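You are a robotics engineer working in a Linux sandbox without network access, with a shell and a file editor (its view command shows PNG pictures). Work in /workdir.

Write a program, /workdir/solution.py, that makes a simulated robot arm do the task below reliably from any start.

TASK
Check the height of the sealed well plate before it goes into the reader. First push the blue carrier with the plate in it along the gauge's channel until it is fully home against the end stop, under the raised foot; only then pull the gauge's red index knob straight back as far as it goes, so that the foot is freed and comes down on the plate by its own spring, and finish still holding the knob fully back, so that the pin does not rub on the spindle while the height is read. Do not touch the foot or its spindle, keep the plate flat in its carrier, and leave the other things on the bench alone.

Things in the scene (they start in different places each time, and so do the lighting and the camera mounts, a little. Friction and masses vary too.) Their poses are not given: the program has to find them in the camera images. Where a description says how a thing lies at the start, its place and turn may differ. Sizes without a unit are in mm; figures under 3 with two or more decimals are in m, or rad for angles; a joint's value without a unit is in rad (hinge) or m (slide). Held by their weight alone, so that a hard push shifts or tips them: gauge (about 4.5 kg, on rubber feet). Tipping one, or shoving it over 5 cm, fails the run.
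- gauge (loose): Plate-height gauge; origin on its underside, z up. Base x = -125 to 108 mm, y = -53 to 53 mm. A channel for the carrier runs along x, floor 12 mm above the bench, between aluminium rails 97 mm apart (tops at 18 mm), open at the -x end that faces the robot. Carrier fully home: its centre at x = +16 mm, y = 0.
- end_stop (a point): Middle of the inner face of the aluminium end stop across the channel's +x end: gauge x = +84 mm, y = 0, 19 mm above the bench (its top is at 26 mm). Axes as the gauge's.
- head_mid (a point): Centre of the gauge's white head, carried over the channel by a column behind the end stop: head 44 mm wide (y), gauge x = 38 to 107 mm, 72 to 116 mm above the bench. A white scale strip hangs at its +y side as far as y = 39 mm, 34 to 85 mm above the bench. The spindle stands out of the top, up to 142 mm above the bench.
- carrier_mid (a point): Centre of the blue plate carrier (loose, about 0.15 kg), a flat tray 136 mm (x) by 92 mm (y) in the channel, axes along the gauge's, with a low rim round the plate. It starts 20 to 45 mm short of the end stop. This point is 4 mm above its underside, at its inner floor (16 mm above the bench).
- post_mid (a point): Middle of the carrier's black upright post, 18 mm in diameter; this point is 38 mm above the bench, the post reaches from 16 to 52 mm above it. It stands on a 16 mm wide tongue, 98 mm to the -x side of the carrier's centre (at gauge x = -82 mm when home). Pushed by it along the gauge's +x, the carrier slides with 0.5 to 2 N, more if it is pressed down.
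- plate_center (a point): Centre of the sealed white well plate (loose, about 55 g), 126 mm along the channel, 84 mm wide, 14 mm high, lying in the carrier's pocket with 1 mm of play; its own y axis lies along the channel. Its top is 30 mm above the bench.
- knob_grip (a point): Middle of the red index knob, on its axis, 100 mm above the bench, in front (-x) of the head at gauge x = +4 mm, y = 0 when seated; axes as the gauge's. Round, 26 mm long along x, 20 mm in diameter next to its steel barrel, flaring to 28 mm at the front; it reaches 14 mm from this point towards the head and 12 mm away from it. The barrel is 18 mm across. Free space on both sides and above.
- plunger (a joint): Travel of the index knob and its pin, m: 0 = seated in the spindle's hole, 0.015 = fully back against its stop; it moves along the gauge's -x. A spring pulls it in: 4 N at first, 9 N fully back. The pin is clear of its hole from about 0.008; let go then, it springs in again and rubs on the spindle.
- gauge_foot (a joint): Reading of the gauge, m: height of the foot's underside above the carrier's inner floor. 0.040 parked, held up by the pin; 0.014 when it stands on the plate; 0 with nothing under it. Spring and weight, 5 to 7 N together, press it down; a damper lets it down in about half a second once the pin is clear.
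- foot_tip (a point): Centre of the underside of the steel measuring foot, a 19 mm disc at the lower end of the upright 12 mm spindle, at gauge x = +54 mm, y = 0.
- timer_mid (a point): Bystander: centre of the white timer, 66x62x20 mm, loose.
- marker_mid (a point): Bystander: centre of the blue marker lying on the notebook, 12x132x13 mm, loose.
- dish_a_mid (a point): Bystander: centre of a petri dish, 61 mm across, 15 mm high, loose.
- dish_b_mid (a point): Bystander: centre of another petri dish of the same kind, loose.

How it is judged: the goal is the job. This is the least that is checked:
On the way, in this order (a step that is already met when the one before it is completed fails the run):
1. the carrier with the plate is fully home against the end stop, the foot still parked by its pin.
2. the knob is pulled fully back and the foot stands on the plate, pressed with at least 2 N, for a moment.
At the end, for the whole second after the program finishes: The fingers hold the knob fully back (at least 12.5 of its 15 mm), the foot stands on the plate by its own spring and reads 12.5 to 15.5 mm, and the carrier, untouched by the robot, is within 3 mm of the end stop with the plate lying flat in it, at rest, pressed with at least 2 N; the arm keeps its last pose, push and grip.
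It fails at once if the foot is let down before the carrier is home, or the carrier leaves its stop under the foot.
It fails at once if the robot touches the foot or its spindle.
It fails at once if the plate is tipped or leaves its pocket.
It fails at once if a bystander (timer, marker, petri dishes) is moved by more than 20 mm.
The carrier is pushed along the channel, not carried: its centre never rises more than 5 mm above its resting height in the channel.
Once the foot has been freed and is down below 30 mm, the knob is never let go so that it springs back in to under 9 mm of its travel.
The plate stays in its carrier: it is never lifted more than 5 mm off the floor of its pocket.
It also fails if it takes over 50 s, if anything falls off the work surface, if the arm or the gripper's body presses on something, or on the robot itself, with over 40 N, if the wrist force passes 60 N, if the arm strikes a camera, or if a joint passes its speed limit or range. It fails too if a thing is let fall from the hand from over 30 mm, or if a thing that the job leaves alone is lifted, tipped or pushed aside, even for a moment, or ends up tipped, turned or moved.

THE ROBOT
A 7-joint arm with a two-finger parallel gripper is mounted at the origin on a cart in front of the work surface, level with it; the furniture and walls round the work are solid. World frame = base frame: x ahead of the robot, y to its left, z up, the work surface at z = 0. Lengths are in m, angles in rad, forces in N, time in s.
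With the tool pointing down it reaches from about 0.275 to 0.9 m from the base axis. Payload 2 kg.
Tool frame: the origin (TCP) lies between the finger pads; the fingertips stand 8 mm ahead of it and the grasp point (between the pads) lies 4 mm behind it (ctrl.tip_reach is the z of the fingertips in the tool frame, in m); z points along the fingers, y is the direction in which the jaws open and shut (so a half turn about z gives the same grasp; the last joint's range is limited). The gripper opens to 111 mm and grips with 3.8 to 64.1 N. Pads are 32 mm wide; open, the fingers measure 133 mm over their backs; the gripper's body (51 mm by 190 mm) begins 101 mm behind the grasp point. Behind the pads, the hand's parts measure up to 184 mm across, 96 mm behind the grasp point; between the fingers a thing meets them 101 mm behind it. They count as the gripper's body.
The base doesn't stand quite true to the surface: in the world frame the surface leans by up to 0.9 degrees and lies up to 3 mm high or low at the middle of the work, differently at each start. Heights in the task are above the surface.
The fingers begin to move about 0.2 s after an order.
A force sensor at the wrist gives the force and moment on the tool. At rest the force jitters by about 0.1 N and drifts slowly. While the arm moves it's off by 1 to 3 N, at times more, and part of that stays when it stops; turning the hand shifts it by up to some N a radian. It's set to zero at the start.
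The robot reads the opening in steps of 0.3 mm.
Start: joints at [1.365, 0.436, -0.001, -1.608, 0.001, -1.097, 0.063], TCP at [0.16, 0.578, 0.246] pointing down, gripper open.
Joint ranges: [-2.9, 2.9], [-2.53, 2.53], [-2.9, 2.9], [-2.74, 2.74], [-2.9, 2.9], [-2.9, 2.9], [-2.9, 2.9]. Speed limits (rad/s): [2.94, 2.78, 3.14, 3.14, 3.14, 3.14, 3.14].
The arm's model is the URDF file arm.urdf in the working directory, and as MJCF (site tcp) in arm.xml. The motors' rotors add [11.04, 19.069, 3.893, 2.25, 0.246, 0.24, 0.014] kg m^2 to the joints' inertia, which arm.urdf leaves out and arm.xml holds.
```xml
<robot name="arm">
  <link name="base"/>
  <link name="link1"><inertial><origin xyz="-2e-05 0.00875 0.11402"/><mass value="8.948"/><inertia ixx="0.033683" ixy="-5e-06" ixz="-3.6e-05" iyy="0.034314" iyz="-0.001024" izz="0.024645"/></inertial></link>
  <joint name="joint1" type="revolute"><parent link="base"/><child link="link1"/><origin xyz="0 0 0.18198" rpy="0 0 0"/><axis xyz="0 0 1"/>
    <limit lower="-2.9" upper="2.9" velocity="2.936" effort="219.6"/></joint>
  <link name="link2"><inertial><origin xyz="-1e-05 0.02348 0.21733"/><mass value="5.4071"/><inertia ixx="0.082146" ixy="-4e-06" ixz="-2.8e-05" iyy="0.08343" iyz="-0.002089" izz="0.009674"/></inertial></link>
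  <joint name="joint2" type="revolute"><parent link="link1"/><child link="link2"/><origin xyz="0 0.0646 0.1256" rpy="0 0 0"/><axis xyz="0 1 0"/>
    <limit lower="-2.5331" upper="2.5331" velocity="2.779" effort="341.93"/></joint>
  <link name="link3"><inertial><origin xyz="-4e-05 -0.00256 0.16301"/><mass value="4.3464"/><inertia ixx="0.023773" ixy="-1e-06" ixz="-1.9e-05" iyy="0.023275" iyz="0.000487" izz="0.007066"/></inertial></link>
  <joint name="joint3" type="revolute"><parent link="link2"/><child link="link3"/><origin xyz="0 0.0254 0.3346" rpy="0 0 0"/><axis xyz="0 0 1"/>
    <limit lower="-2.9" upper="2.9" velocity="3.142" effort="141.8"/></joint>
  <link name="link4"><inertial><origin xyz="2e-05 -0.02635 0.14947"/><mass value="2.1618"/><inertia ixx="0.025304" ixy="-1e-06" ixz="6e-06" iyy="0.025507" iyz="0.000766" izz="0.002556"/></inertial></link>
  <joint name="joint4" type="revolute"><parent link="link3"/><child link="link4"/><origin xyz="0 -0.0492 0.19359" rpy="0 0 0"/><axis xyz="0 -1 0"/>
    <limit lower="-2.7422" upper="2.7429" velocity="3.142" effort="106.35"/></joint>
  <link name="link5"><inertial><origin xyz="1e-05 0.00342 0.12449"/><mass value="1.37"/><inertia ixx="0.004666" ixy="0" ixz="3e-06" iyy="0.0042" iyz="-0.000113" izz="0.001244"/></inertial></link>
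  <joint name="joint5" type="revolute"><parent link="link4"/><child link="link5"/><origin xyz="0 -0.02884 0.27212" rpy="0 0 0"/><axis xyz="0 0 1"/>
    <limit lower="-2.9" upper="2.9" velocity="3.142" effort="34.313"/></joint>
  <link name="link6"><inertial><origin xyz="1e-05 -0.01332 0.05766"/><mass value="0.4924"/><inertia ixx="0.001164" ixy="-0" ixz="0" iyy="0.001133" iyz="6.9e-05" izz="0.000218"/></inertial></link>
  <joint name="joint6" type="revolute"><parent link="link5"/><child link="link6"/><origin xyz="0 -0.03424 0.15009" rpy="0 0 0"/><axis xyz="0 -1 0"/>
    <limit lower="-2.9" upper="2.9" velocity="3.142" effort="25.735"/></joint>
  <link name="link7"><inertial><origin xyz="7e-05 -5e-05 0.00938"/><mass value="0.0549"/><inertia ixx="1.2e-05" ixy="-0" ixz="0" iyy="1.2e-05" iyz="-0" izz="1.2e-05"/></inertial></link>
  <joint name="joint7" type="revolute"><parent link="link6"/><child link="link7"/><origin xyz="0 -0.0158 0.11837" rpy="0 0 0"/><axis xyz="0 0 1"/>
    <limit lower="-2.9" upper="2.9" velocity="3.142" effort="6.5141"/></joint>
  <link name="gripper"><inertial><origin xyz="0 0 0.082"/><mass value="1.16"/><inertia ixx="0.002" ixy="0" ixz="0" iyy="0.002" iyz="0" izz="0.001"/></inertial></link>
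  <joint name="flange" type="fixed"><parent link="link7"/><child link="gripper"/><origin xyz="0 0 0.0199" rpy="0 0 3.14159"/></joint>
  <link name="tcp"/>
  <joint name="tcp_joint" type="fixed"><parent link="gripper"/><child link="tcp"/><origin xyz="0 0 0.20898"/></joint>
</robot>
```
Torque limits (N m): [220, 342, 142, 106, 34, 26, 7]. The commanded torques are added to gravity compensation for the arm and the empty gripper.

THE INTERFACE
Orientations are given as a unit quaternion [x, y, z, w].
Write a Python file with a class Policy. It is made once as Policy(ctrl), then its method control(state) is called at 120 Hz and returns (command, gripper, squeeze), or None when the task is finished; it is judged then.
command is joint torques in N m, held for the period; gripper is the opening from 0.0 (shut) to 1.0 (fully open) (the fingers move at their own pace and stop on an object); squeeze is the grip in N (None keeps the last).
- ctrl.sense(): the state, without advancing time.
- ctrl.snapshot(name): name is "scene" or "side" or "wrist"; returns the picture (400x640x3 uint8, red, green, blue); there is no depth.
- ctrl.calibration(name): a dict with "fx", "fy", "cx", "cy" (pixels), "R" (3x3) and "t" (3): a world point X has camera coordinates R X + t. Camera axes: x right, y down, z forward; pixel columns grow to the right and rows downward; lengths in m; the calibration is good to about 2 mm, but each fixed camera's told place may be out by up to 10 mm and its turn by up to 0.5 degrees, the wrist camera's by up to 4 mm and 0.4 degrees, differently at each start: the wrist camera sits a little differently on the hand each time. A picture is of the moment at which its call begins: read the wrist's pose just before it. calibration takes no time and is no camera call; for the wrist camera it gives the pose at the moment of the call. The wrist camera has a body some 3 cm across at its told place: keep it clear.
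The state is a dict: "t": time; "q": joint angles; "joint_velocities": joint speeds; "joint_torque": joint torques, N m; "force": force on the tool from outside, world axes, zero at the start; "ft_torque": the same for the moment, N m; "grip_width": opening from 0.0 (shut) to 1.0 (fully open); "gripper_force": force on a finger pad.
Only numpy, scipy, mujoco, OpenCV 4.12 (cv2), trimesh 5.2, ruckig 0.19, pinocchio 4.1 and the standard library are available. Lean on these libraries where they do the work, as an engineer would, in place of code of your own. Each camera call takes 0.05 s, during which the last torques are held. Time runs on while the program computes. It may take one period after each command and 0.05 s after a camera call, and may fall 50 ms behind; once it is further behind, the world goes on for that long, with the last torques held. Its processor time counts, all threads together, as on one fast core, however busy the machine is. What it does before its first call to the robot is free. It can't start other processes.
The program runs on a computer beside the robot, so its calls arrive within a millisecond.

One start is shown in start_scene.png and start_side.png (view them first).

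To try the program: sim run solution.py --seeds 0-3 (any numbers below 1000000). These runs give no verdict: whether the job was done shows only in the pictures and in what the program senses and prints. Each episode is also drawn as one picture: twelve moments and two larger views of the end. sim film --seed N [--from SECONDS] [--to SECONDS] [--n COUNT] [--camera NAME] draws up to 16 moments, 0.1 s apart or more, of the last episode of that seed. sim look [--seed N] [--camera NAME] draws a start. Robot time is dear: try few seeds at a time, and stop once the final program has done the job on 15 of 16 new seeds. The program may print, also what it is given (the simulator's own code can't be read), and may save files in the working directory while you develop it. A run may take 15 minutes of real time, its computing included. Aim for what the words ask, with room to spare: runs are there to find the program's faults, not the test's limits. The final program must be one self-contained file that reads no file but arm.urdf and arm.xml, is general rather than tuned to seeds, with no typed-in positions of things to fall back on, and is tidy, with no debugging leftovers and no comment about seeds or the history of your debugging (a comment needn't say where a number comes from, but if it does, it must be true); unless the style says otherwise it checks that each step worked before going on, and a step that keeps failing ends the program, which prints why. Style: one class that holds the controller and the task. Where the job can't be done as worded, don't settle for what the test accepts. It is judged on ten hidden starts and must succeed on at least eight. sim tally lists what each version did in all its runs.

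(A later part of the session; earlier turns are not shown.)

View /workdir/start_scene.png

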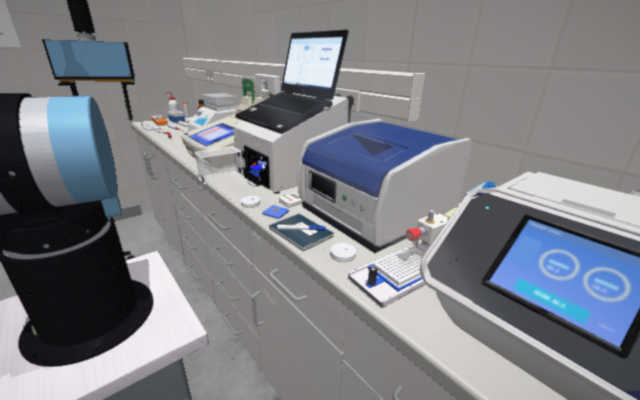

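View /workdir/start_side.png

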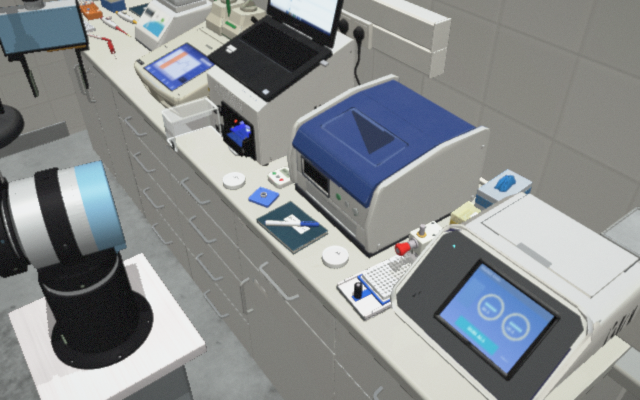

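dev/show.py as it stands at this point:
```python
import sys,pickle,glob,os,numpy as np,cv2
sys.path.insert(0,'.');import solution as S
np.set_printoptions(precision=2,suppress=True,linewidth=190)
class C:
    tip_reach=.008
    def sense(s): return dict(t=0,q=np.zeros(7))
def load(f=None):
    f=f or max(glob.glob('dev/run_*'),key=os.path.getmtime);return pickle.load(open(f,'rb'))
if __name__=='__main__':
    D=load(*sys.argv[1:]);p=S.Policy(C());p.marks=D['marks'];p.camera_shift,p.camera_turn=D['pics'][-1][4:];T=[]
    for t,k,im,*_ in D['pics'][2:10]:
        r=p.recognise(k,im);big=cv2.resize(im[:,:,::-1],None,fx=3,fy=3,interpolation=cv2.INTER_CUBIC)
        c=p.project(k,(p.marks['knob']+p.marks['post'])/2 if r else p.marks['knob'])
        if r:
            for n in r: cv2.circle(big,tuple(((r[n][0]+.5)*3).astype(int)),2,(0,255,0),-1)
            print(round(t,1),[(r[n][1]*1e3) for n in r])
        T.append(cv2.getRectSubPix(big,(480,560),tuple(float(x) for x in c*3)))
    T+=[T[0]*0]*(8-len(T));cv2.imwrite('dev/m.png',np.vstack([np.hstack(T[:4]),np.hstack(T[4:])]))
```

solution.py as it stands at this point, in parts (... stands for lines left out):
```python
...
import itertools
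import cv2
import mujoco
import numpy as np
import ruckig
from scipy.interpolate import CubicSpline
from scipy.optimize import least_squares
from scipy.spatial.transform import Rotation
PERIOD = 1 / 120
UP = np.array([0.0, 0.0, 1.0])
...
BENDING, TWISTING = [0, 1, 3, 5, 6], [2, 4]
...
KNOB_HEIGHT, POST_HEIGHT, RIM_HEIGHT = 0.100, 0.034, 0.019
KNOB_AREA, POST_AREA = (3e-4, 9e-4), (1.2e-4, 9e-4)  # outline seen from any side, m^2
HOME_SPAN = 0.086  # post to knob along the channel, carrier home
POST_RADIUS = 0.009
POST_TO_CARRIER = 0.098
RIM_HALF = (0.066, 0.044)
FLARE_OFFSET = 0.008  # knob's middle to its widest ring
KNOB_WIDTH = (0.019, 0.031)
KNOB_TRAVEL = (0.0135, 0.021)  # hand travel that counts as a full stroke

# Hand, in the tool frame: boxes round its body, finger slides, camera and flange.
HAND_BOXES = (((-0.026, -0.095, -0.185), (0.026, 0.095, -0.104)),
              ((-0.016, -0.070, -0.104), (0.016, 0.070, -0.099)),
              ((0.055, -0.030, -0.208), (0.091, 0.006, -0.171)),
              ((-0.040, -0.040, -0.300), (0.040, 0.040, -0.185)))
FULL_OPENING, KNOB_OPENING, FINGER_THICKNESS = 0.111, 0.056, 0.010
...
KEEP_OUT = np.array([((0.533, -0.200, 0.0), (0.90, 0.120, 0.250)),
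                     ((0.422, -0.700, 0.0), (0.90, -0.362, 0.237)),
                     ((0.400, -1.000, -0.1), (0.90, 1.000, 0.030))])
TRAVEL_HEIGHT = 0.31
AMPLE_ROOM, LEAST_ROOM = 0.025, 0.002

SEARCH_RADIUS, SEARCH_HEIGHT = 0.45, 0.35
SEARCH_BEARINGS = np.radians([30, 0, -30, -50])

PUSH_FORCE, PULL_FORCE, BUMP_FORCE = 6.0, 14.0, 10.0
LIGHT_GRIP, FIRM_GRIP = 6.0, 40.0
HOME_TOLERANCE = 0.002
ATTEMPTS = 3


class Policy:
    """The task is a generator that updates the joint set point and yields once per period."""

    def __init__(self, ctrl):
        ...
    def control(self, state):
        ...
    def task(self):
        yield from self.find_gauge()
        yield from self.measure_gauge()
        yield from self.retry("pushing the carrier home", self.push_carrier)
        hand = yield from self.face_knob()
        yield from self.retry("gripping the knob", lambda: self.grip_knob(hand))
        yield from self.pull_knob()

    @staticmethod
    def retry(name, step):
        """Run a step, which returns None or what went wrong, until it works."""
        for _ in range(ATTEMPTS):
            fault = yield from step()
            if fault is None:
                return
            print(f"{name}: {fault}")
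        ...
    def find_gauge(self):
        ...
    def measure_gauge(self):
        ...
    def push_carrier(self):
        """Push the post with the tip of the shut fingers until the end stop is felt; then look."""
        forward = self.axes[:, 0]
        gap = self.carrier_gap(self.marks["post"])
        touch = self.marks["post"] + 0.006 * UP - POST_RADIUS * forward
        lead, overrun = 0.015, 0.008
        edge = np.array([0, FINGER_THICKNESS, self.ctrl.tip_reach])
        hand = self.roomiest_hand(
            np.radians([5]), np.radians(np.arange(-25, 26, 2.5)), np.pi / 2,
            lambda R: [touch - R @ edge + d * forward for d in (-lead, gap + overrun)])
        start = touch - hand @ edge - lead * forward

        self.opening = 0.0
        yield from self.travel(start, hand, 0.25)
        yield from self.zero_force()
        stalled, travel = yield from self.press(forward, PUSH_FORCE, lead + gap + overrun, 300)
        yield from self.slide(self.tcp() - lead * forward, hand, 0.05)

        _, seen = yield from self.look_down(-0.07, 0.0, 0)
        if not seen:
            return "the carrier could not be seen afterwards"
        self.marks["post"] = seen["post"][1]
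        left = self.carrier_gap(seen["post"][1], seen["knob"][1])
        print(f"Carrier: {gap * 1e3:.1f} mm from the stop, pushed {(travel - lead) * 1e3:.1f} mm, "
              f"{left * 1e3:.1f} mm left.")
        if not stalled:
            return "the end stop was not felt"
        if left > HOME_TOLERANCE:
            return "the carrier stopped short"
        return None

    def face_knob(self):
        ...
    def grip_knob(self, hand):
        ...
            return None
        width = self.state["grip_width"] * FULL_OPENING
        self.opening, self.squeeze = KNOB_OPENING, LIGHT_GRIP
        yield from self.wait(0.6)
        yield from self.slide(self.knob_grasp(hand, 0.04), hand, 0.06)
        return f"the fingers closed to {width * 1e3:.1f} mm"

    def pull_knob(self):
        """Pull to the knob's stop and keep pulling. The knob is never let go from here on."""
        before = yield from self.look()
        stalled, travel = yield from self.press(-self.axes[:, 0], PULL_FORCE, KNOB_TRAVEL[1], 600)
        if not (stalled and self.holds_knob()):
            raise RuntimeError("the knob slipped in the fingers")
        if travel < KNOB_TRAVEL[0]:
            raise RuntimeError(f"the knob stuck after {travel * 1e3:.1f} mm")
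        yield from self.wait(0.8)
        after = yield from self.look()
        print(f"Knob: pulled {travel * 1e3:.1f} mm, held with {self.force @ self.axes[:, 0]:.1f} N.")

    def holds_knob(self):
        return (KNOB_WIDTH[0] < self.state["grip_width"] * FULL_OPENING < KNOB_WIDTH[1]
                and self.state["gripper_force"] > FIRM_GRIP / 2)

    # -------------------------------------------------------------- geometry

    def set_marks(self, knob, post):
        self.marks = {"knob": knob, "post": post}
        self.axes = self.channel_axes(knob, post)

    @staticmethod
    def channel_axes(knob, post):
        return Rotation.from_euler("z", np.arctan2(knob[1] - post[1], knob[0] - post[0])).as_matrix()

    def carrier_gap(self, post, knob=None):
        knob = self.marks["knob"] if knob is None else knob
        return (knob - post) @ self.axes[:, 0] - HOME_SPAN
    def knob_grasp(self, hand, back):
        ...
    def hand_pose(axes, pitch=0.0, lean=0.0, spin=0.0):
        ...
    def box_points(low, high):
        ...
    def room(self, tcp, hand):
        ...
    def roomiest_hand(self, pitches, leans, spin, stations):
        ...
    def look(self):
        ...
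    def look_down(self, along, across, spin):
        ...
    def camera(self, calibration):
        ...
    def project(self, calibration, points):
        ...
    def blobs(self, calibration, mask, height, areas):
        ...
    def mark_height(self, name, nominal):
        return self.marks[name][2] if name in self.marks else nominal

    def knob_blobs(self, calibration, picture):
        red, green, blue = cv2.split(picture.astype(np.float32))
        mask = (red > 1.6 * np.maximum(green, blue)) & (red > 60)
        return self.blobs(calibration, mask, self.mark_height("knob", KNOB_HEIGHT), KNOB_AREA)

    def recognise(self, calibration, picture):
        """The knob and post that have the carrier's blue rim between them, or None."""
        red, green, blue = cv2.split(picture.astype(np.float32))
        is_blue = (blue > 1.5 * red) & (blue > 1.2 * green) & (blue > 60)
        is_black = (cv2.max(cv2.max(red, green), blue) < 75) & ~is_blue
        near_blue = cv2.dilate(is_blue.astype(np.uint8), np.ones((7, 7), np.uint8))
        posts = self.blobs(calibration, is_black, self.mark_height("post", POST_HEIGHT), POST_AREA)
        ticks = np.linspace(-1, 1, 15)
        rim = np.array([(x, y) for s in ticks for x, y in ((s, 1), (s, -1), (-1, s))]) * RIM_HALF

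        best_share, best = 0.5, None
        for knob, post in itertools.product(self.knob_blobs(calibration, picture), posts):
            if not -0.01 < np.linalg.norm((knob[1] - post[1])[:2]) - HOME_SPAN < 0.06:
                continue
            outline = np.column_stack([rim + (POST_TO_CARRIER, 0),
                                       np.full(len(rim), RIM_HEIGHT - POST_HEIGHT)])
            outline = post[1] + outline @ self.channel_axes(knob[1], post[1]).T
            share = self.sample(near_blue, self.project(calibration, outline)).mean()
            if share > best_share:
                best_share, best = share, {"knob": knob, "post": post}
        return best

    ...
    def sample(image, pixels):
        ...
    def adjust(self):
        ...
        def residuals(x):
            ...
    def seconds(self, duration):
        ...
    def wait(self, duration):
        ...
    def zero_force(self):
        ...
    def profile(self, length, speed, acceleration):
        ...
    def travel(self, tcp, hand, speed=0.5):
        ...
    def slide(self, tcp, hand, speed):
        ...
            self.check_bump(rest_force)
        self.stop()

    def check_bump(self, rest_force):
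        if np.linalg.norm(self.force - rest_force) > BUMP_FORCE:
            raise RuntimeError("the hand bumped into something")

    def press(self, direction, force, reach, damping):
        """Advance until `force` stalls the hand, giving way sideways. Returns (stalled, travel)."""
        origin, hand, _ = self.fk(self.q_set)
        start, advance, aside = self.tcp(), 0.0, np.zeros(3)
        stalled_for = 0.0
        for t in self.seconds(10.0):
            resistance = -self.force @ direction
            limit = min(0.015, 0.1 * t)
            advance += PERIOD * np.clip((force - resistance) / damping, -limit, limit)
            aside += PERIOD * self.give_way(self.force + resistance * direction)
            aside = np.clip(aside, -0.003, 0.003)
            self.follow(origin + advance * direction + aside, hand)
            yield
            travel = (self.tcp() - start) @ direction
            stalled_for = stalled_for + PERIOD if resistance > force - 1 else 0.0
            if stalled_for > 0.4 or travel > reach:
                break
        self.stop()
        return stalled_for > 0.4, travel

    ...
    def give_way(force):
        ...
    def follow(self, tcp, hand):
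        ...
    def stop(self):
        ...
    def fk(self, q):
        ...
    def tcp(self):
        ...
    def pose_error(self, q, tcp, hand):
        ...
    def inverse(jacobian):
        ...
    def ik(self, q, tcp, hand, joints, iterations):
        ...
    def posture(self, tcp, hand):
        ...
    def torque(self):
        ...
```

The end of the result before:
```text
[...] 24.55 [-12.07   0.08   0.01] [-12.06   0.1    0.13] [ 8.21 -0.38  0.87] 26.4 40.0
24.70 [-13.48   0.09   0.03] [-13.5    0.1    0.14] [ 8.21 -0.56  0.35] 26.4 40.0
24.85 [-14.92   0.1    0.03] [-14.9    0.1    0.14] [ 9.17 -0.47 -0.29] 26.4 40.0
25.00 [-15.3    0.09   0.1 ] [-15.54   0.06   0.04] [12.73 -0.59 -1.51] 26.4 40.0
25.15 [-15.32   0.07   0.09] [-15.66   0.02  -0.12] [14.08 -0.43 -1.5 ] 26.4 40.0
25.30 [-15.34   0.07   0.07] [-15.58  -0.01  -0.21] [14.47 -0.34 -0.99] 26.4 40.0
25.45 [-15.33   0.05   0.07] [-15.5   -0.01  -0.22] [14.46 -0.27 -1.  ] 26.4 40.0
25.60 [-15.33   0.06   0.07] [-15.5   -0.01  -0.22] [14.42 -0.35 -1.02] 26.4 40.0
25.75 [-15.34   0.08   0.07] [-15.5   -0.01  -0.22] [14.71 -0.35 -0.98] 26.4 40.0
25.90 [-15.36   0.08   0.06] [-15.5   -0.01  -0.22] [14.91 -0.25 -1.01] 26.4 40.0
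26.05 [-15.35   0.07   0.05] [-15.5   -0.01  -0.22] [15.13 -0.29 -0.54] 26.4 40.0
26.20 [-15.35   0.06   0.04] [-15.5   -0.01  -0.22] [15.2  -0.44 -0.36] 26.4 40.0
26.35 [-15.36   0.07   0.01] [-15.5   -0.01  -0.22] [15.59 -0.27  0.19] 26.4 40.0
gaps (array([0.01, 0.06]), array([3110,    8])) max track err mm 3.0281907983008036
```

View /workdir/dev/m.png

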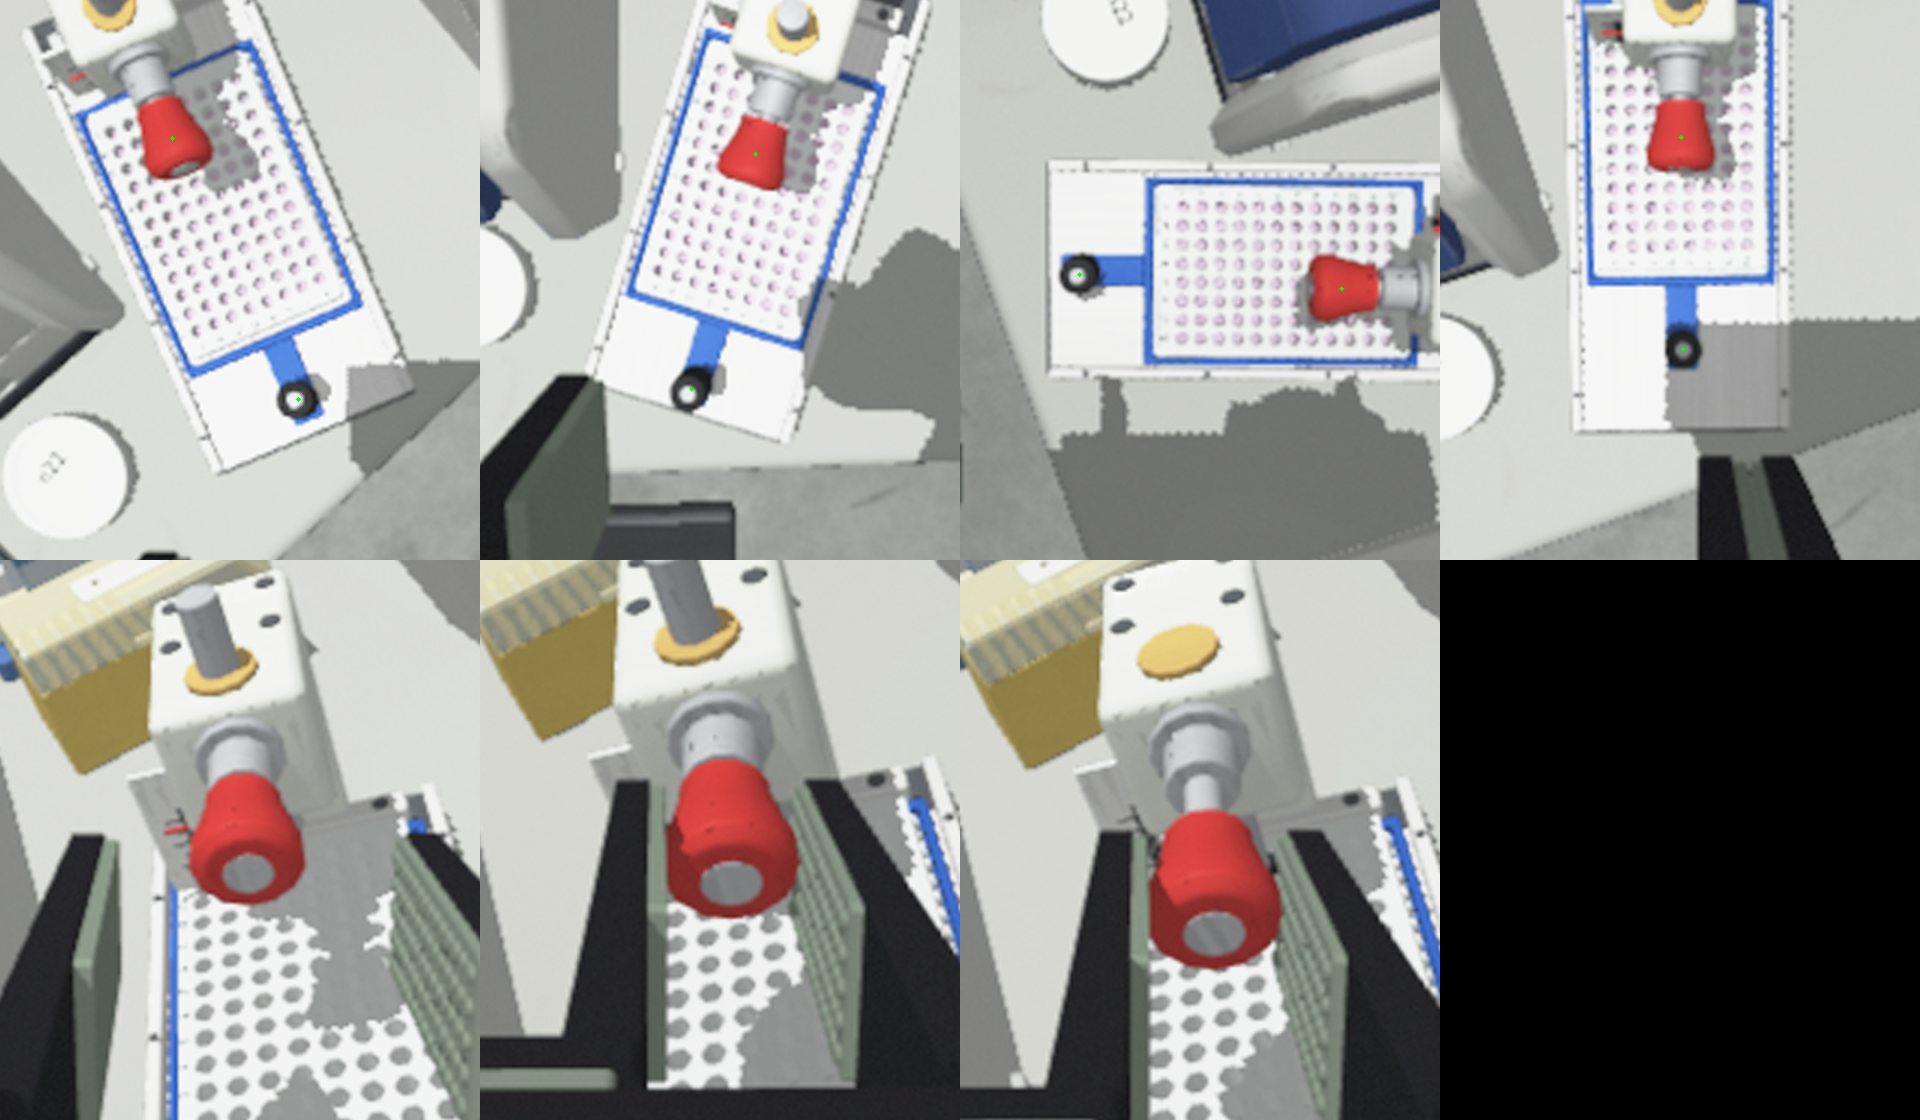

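```bash
cd /workdir; python - <<'E'
s=open('solution.py').read()
a=s.index('    def pull_knob(self');b=s.index('    def holds_knob')
s=s[:a]+'''    def pull_knob(self):
        """Pull to the knob's stop and keep pulling. The knob is never let go from here on."""
        parked_tint = self.cap_tint(*(yield from self.look()))
        start, back = self.tcp(), -self.axes[:, 0]

        def pull():
            reach = KNOB_TRAVEL[1] - (self.tcp() - start) @ back
            stalled = yield from self.press(back, PULL_FORCE, reach, damping=600, dwell=1.0)
            stroke = (self.tcp() - start) @ back
            if not (stalled and self.holds_knob()):
                raise RuntimeError("the knob slipped in the fingers")
            if stroke < KNOB_TRAVEL[0]:
                return f"it stuck after {stroke * 1e3:.1f} mm"
            if self.cap_tint(*(yield from self.look())) > 0.85 * parked_tint:
                return "the spindle has not gone down"
            print(f"Knob: pulled {stroke * 1e3:.1f} mm, held with {-self.force @ back:.1f} N; "
                  "the foot is down.")
            return None

        yield from self.retry("pulling the knob", pull)

'''+s[b:]
s=s.replace('''    @staticmethod
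    def sample(image''','''    def cap_tint(self, calibration, picture):
        """Blue-to-red ratio where the spindle leaves the head. The parked spindle is grey; with
        the foot down on the plate it has sunk out of sight and the brass cap shows instead."""
        patch = [(x, y, 0) for x in (-0.002, 0, 0.002) for y in (-0.002, 0, 0.002)]
        points = self.marks["knob"] + np.add(patch, KNOB_TO_CAP) @ self.axes.T
        red, _, blue = np.median(self.sample(picture, self.project(calibration, points)), axis=0)
        return blue / max(red, 1.0)

    @staticmethod
    def sample(image''')
s=s.replace('''KNOB_WIDTH = (''','''KNOB_TO_CAP = (0.050, 0.0, 0.018)  # to where the spindle leaves the head
KNOB_WIDTH = (''')
s=s.replace('''    def press(self, direction, force, reach, damping):
        """Advance until `force` stalls the hand, giving way sideways. Returns (stalled, travel)."""''','''    def press(self, direction, force, reach, damping, dwell):
        """Advance, giving way sideways; True once `force` has stalled the hand for `dwell` s."""''')
s=s.replace('''            travel = (self.tcp() - start) @ direction
''','')
s=s.replace('''            if stalled_for > 0.4 or travel > reach:
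                break
        self.stop()
        return stalled_for > 0.4, travel
''','''            if stalled_for > dwell or (self.tcp() - start) @ direction > reach:
                break
        self.stop()
        return stalled_for > dwell
''')
s=s.replace('''        stalled, travel = yield from self.press(forward, PUSH_FORCE, lead + gap + overrun, 300)
''','''        stalled = yield from self.press(forward, PUSH_FORCE, lead + gap + overrun,
                                        damping=300, dwell=0.4)
        pushed = (self.tcp() - start) @ forward - lead
''').replace("{(travel - lead) * 1e3:.1f}","{pushed * 1e3:.1f}")
s=s.replace("HOME_TOLERANCE = 0.002","HOME_TOLERANCE = 0.003")
open('solution.py','w').write(s)
w=open('dev/wrap.txt').read().replace("def press(s,*a):","def cap_tint(s,*a):\n        r=super().cap_tint(*a); print('tint %.2f'%r); return r\n    def press(s,*a,**k):").replace("super().press(*a)","super().press(*a,**k)")
open('dev/wrap.txt','w').write(w)
E
cat solution.py dev/wrap.txt > trial.py; for s in 1 51 13 35; do sim run trial.py --seeds $s; done
```

```text
seed 1: ran (7.4 s)
  peaks (forces smoothed over 0.04 s; joint_speed as a share of its limit): {'wrist_N': 3.87, 'joint_speed': 0.32}
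  printed:
    Stopped at 6.0 s: the gauge was not found
seed 1 drawn, picture: /workdir/pics/film_6_1.png
1 run
seed 51: ran (28.77 s, 0.05 s of it while the program computed)
  peaks (forces smoothed over 0.04 s; joint_speed as a share of its limit): {'wrist_N': 14.08, 'joint_speed': 0.56}
  printed:
    t 9.0 knob [ 607.5 -250.2  100.4] post [ 499.5 -223.3   34.5] yaw -14.0 cam [-1.2 -0.9 -0.4] [ 0.06 -0.11 -0.01] n 6 res 0.13
    hand pitch 5 lean -18 room 21
    Carrier: 25.3 mm from the stop, pushed 25.7 mm, 0.4 mm left.
    hand pitch 75 lean -37 room 12
    t 21.0 knob [ 607.5 -250.1  100.1] post [ 499.5 -223.3   34.2] yaw -13.9 cam [-1.4 -0.5 -0.5] [ 0.09 -0.08  0.04] n 7 res 0.14
    tint 0.79
    tint 0.53
    Knob: pulled 15.2 mm, held with 14.0 N; the foot is down.
seed 51 drawn, picture: /workdir/pics/film_7_51.png
1 run
seed 13: ran (7.4 s)
  peaks (forces smoothed over 0.04 s; joint_speed as a share of its limit): {'wrist_N': 3.89, 'joint_speed': 0.32}
  printed:
    Stopped at 6.0 s: the gauge was not found
seed 13 drawn, picture: /workdir/pics/film_8_13.png
1 run
seed 35: ran (28.88 s)
  peaks (forces smoothed over 0.04 s; joint_speed as a share of its limit): {'wrist_N': 14.83, 'joint_speed': 0.56}
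  printed:
    t 8.1 knob [ 555.3 -291.2   99.2] post [ 426.6 -301.5   33.4] yaw 4.5 cam [0.4 2.2 0.7] [-0.13 -0.01 -0.06] n 6 res 0.25
    hand pitch 5 lean 7 room 41
    Carrier: 43.1 mm from the stop, pushed 43.2 mm, 1.2 mm left.
    hand pitch 50 lean 48 room 30
    t 20.8 knob [ 554.9 -291.3   99.7] post [ 426.6 -301.4   33.8] yaw 4.5 cam [ 0.9  2.7 -0.1] [-0.06 -0.05 -0.08] n 7 res 0.28
    tint 0.98
    tint 0.50
    Knob: pulled 15.2 mm, held with 14.8 N; the foot is down.
seed 35 drawn, picture: /workdir/pics/film_9_35.png
1 run
```

```bash
cd /workdir; cat > dev/none.py <<'E'
import sys;sys.path.insert(0,'dev');from show import *
D=load('dev/run_none.pkl');p=S.Policy(C());T=[]
for t,k,im,*_ in D['pics']:
    r,g,b=cv2.split(im.astype('float32'));isb=(b>1.5*r)&(b>1.2*g)&(b>60);bl=(im.max(2)<75)&~isb
    print(t,[x[1] for x in p.knob_blobs(k,im)],[x[1] for x in p.blobs(k,bl,.034,S.POST_AREA)])
    m=np.dstack([isb,bl,(r>1.6*np.maximum(g,b))&(r>60)]).astype('uint8')*255
    T.append(np.hstack([im[:,:,::-1],m]))
cv2.imwrite('dev/m.png',np.vstack(T))
E
python dev/none.py
```

View /workdir/dev/m.png

```text
2.0333 [] [array([0.31, 0.17, 0.03])]
3.45 [] [array([0.35, 0.03, 0.03]), array([0.56, 0.01, 0.03])]
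4.8583 [array([ 0.6 , -0.24,  0.1 ])] [array([ 0.32, -0.12,  0.03])]
6.1 [array([ 0.6 , -0.24,  0.1 ])] []
```

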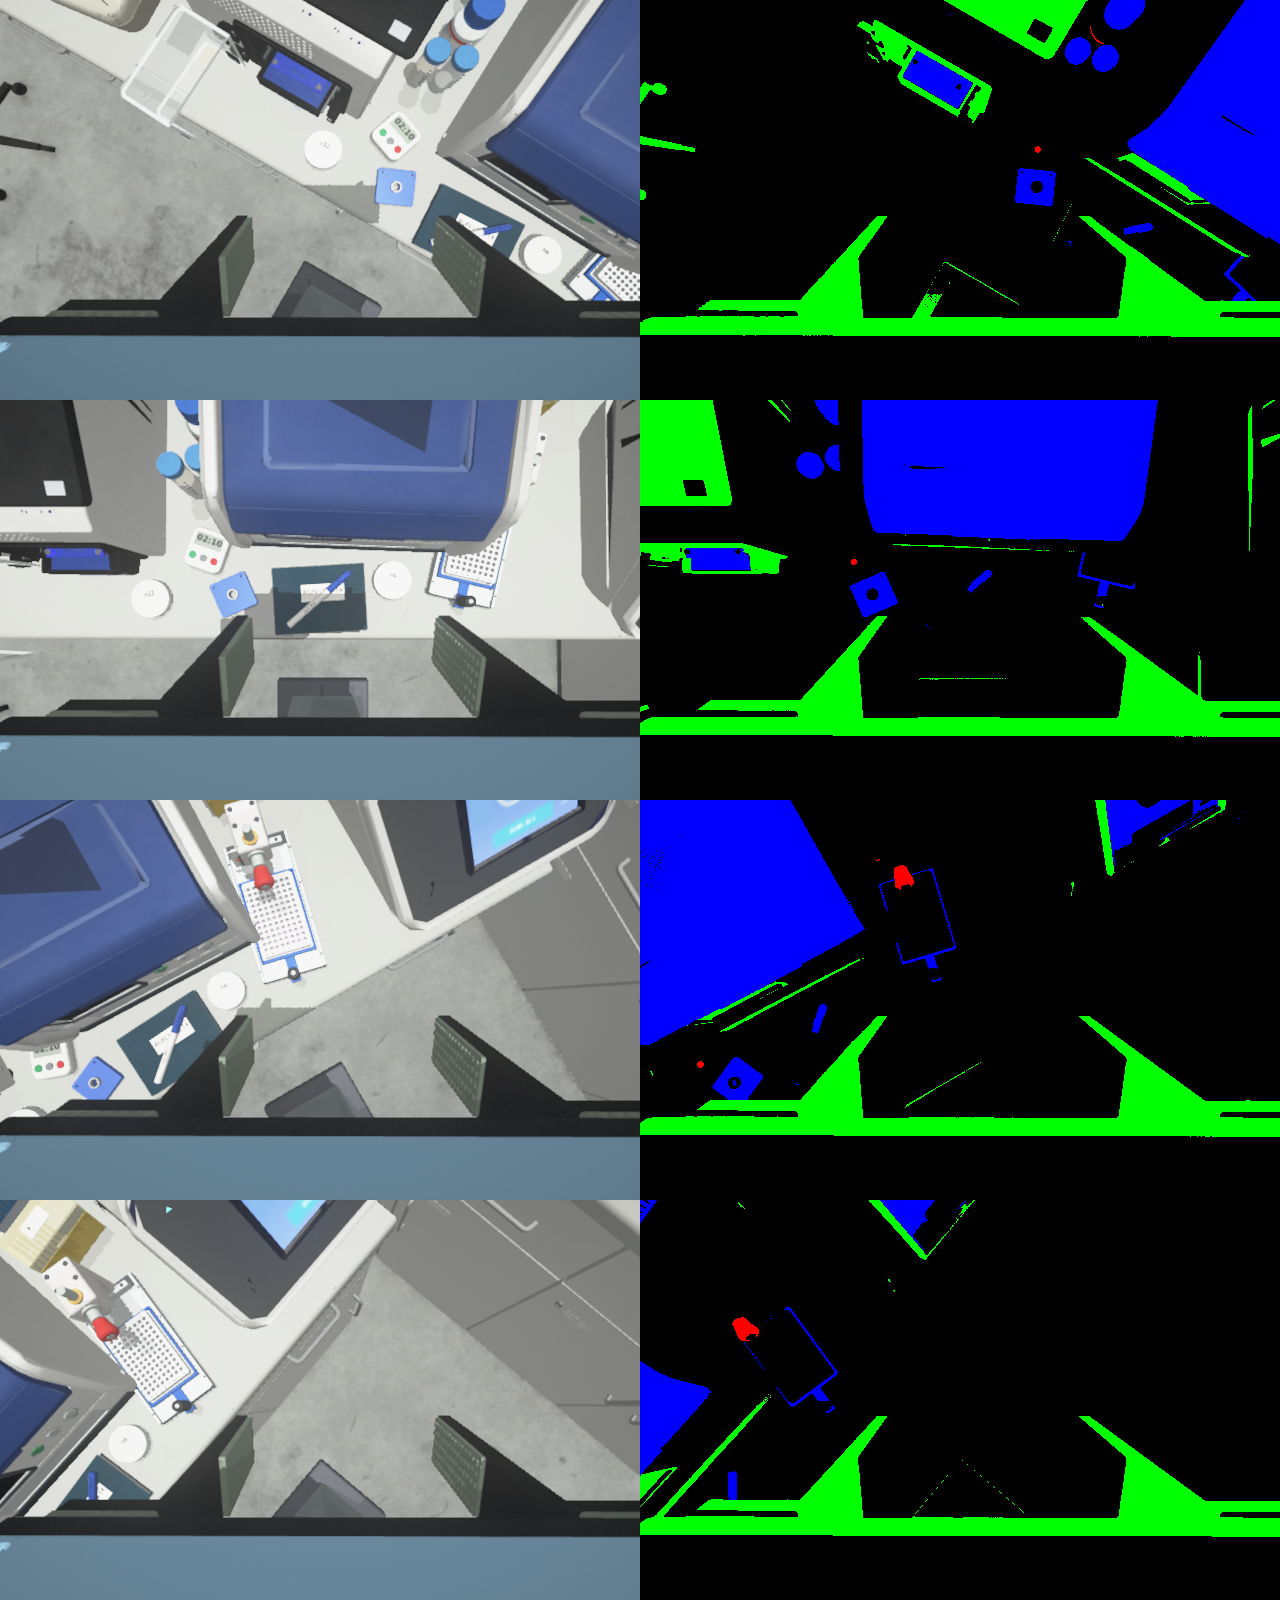

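```bash
cd /workdir; python - <<'E'
s=open('solution.py').read()
a=s.index('        red, green, blue = cv2.split(picture.astype(np.float32))\n        is_blue');b=s.index('        ticks = np.linspace(-1, 1, 15)')
s=s[:a]+'''        red, green, blue = cv2.split(picture.astype(np.float32))
        is_blue = (blue > 1.35 * red) & (blue > 1.1 * green) & (blue > 60)
        near_blue = cv2.dilate(is_blue.astype(np.uint8), np.ones((7, 7), np.uint8))
        posts = self.post_blobs(calibration, picture)
'''+s[b:]
s=s.replace('''    def recognise(self''','''    def post_blobs(self, calibration, picture):
        """The post is judged against its surroundings, as its own shade varies with exposure."""
        value = cv2.cvtColor(picture, cv2.COLOR_RGB2HSV)[..., 2]
        darkest = cv2.erode(value, np.ones((7, 7), np.uint8))
        ground = cv2.morphologyEx(value, cv2.MORPH_CLOSE, np.ones((31, 31), np.uint8))
        mask = (darkest < 0.5 * ground) & (value < 0.7 * darkest + 0.3 * ground)
        return self.blobs(calibration, mask, self.mark_height("post", POST_HEIGHT), POST_AREA)

    def recognise(self''')
s=s.replace("KNOB_TO_CAP = (0.050, 0.0, 0.018)","KNOB_TO_CAP = (0.052, 0.0, 0.019)")
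open('solution.py','w').write(s)
E
cat > dev/all.py <<'E'
import sys;sys.path.insert(0,'dev');from show import *
rows=[]
fs=sys.argv[1:] or sorted(glob.glob('dev/run_*'))
for f in fs:
    D=load(f);T=[];out=[]
    for i,(t,k,im,marks,sh,tu) in enumerate(D['pics']):
        p=S.Policy(C());p.marks=D['marks'];p.axes=D['axes'];p.camera_shift,p.camera_turn=D['pics'][-1][4:]
        big=cv2.resize(im[:,:,::-1],None,fx=4,fy=4,interpolation=cv2.INTER_CUBIC)
        if marks and i>=len(D['pics'])-2:
            c=p.project(k,p.marks['knob']+p.axes@S.KNOB_TO_CAP);out.append('tint %.2f'%p.cap_tint(k,im))
        else:
            r=p.recognise(k,im)
            if not r: out.append('-');continue
            c=r['post'][0];out.append(str((r['post'][1][:2]*1e3).round(1)))
        c=(c+.5)*4;cv2.circle(big,tuple(c.astype(int)),3,(0,200,0),-1);T.append(cv2.getRectSubPix(big,(200,200),tuple(float(x) for x in c)))
    print(f,*out);T=(T+[T[0]*0]*9)[:9];rows.append(np.hstack(T))
cv2.imwrite('dev/m.png',np.vstack(rows))
E
python dev/all.py
```

View /workdir/dev/m.png

View /workdir/pics/film_7_51.png

```text
dev/run_555_291.pkl - [ 428.8 -298.4] [ 426.9 -300.7] [ 427.  -301.3] [ 426.2 -301.2] [ 468.9 -298.3] - tint 0.98 tint 0.51
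dev/run_568_260.pkl - [ 465.7 -226. ] - [ 462.3 -221.7] [ 462.1 -222.1] [ 487.  -232.6] tint 1.02 tint 1.02
dev/run_568_261.pkl - [ 464.5 -223.1] [ 463.  -223.7] [ 461.9 -223.8] [ 462.6 -223.9] [ 485.4 -232.8] - tint 1.02 tint 0.55
dev/run_608_250.pkl - - [ 499.8 -223. ] [ 499.7 -223.1] [ 499.7 -223.4] [ 491.7 -231.2] [ 523.6 -230.5] - tint 1.01 tint 0.53
dev/run_none.pkl - - [ 473.1 -213. ] -
```

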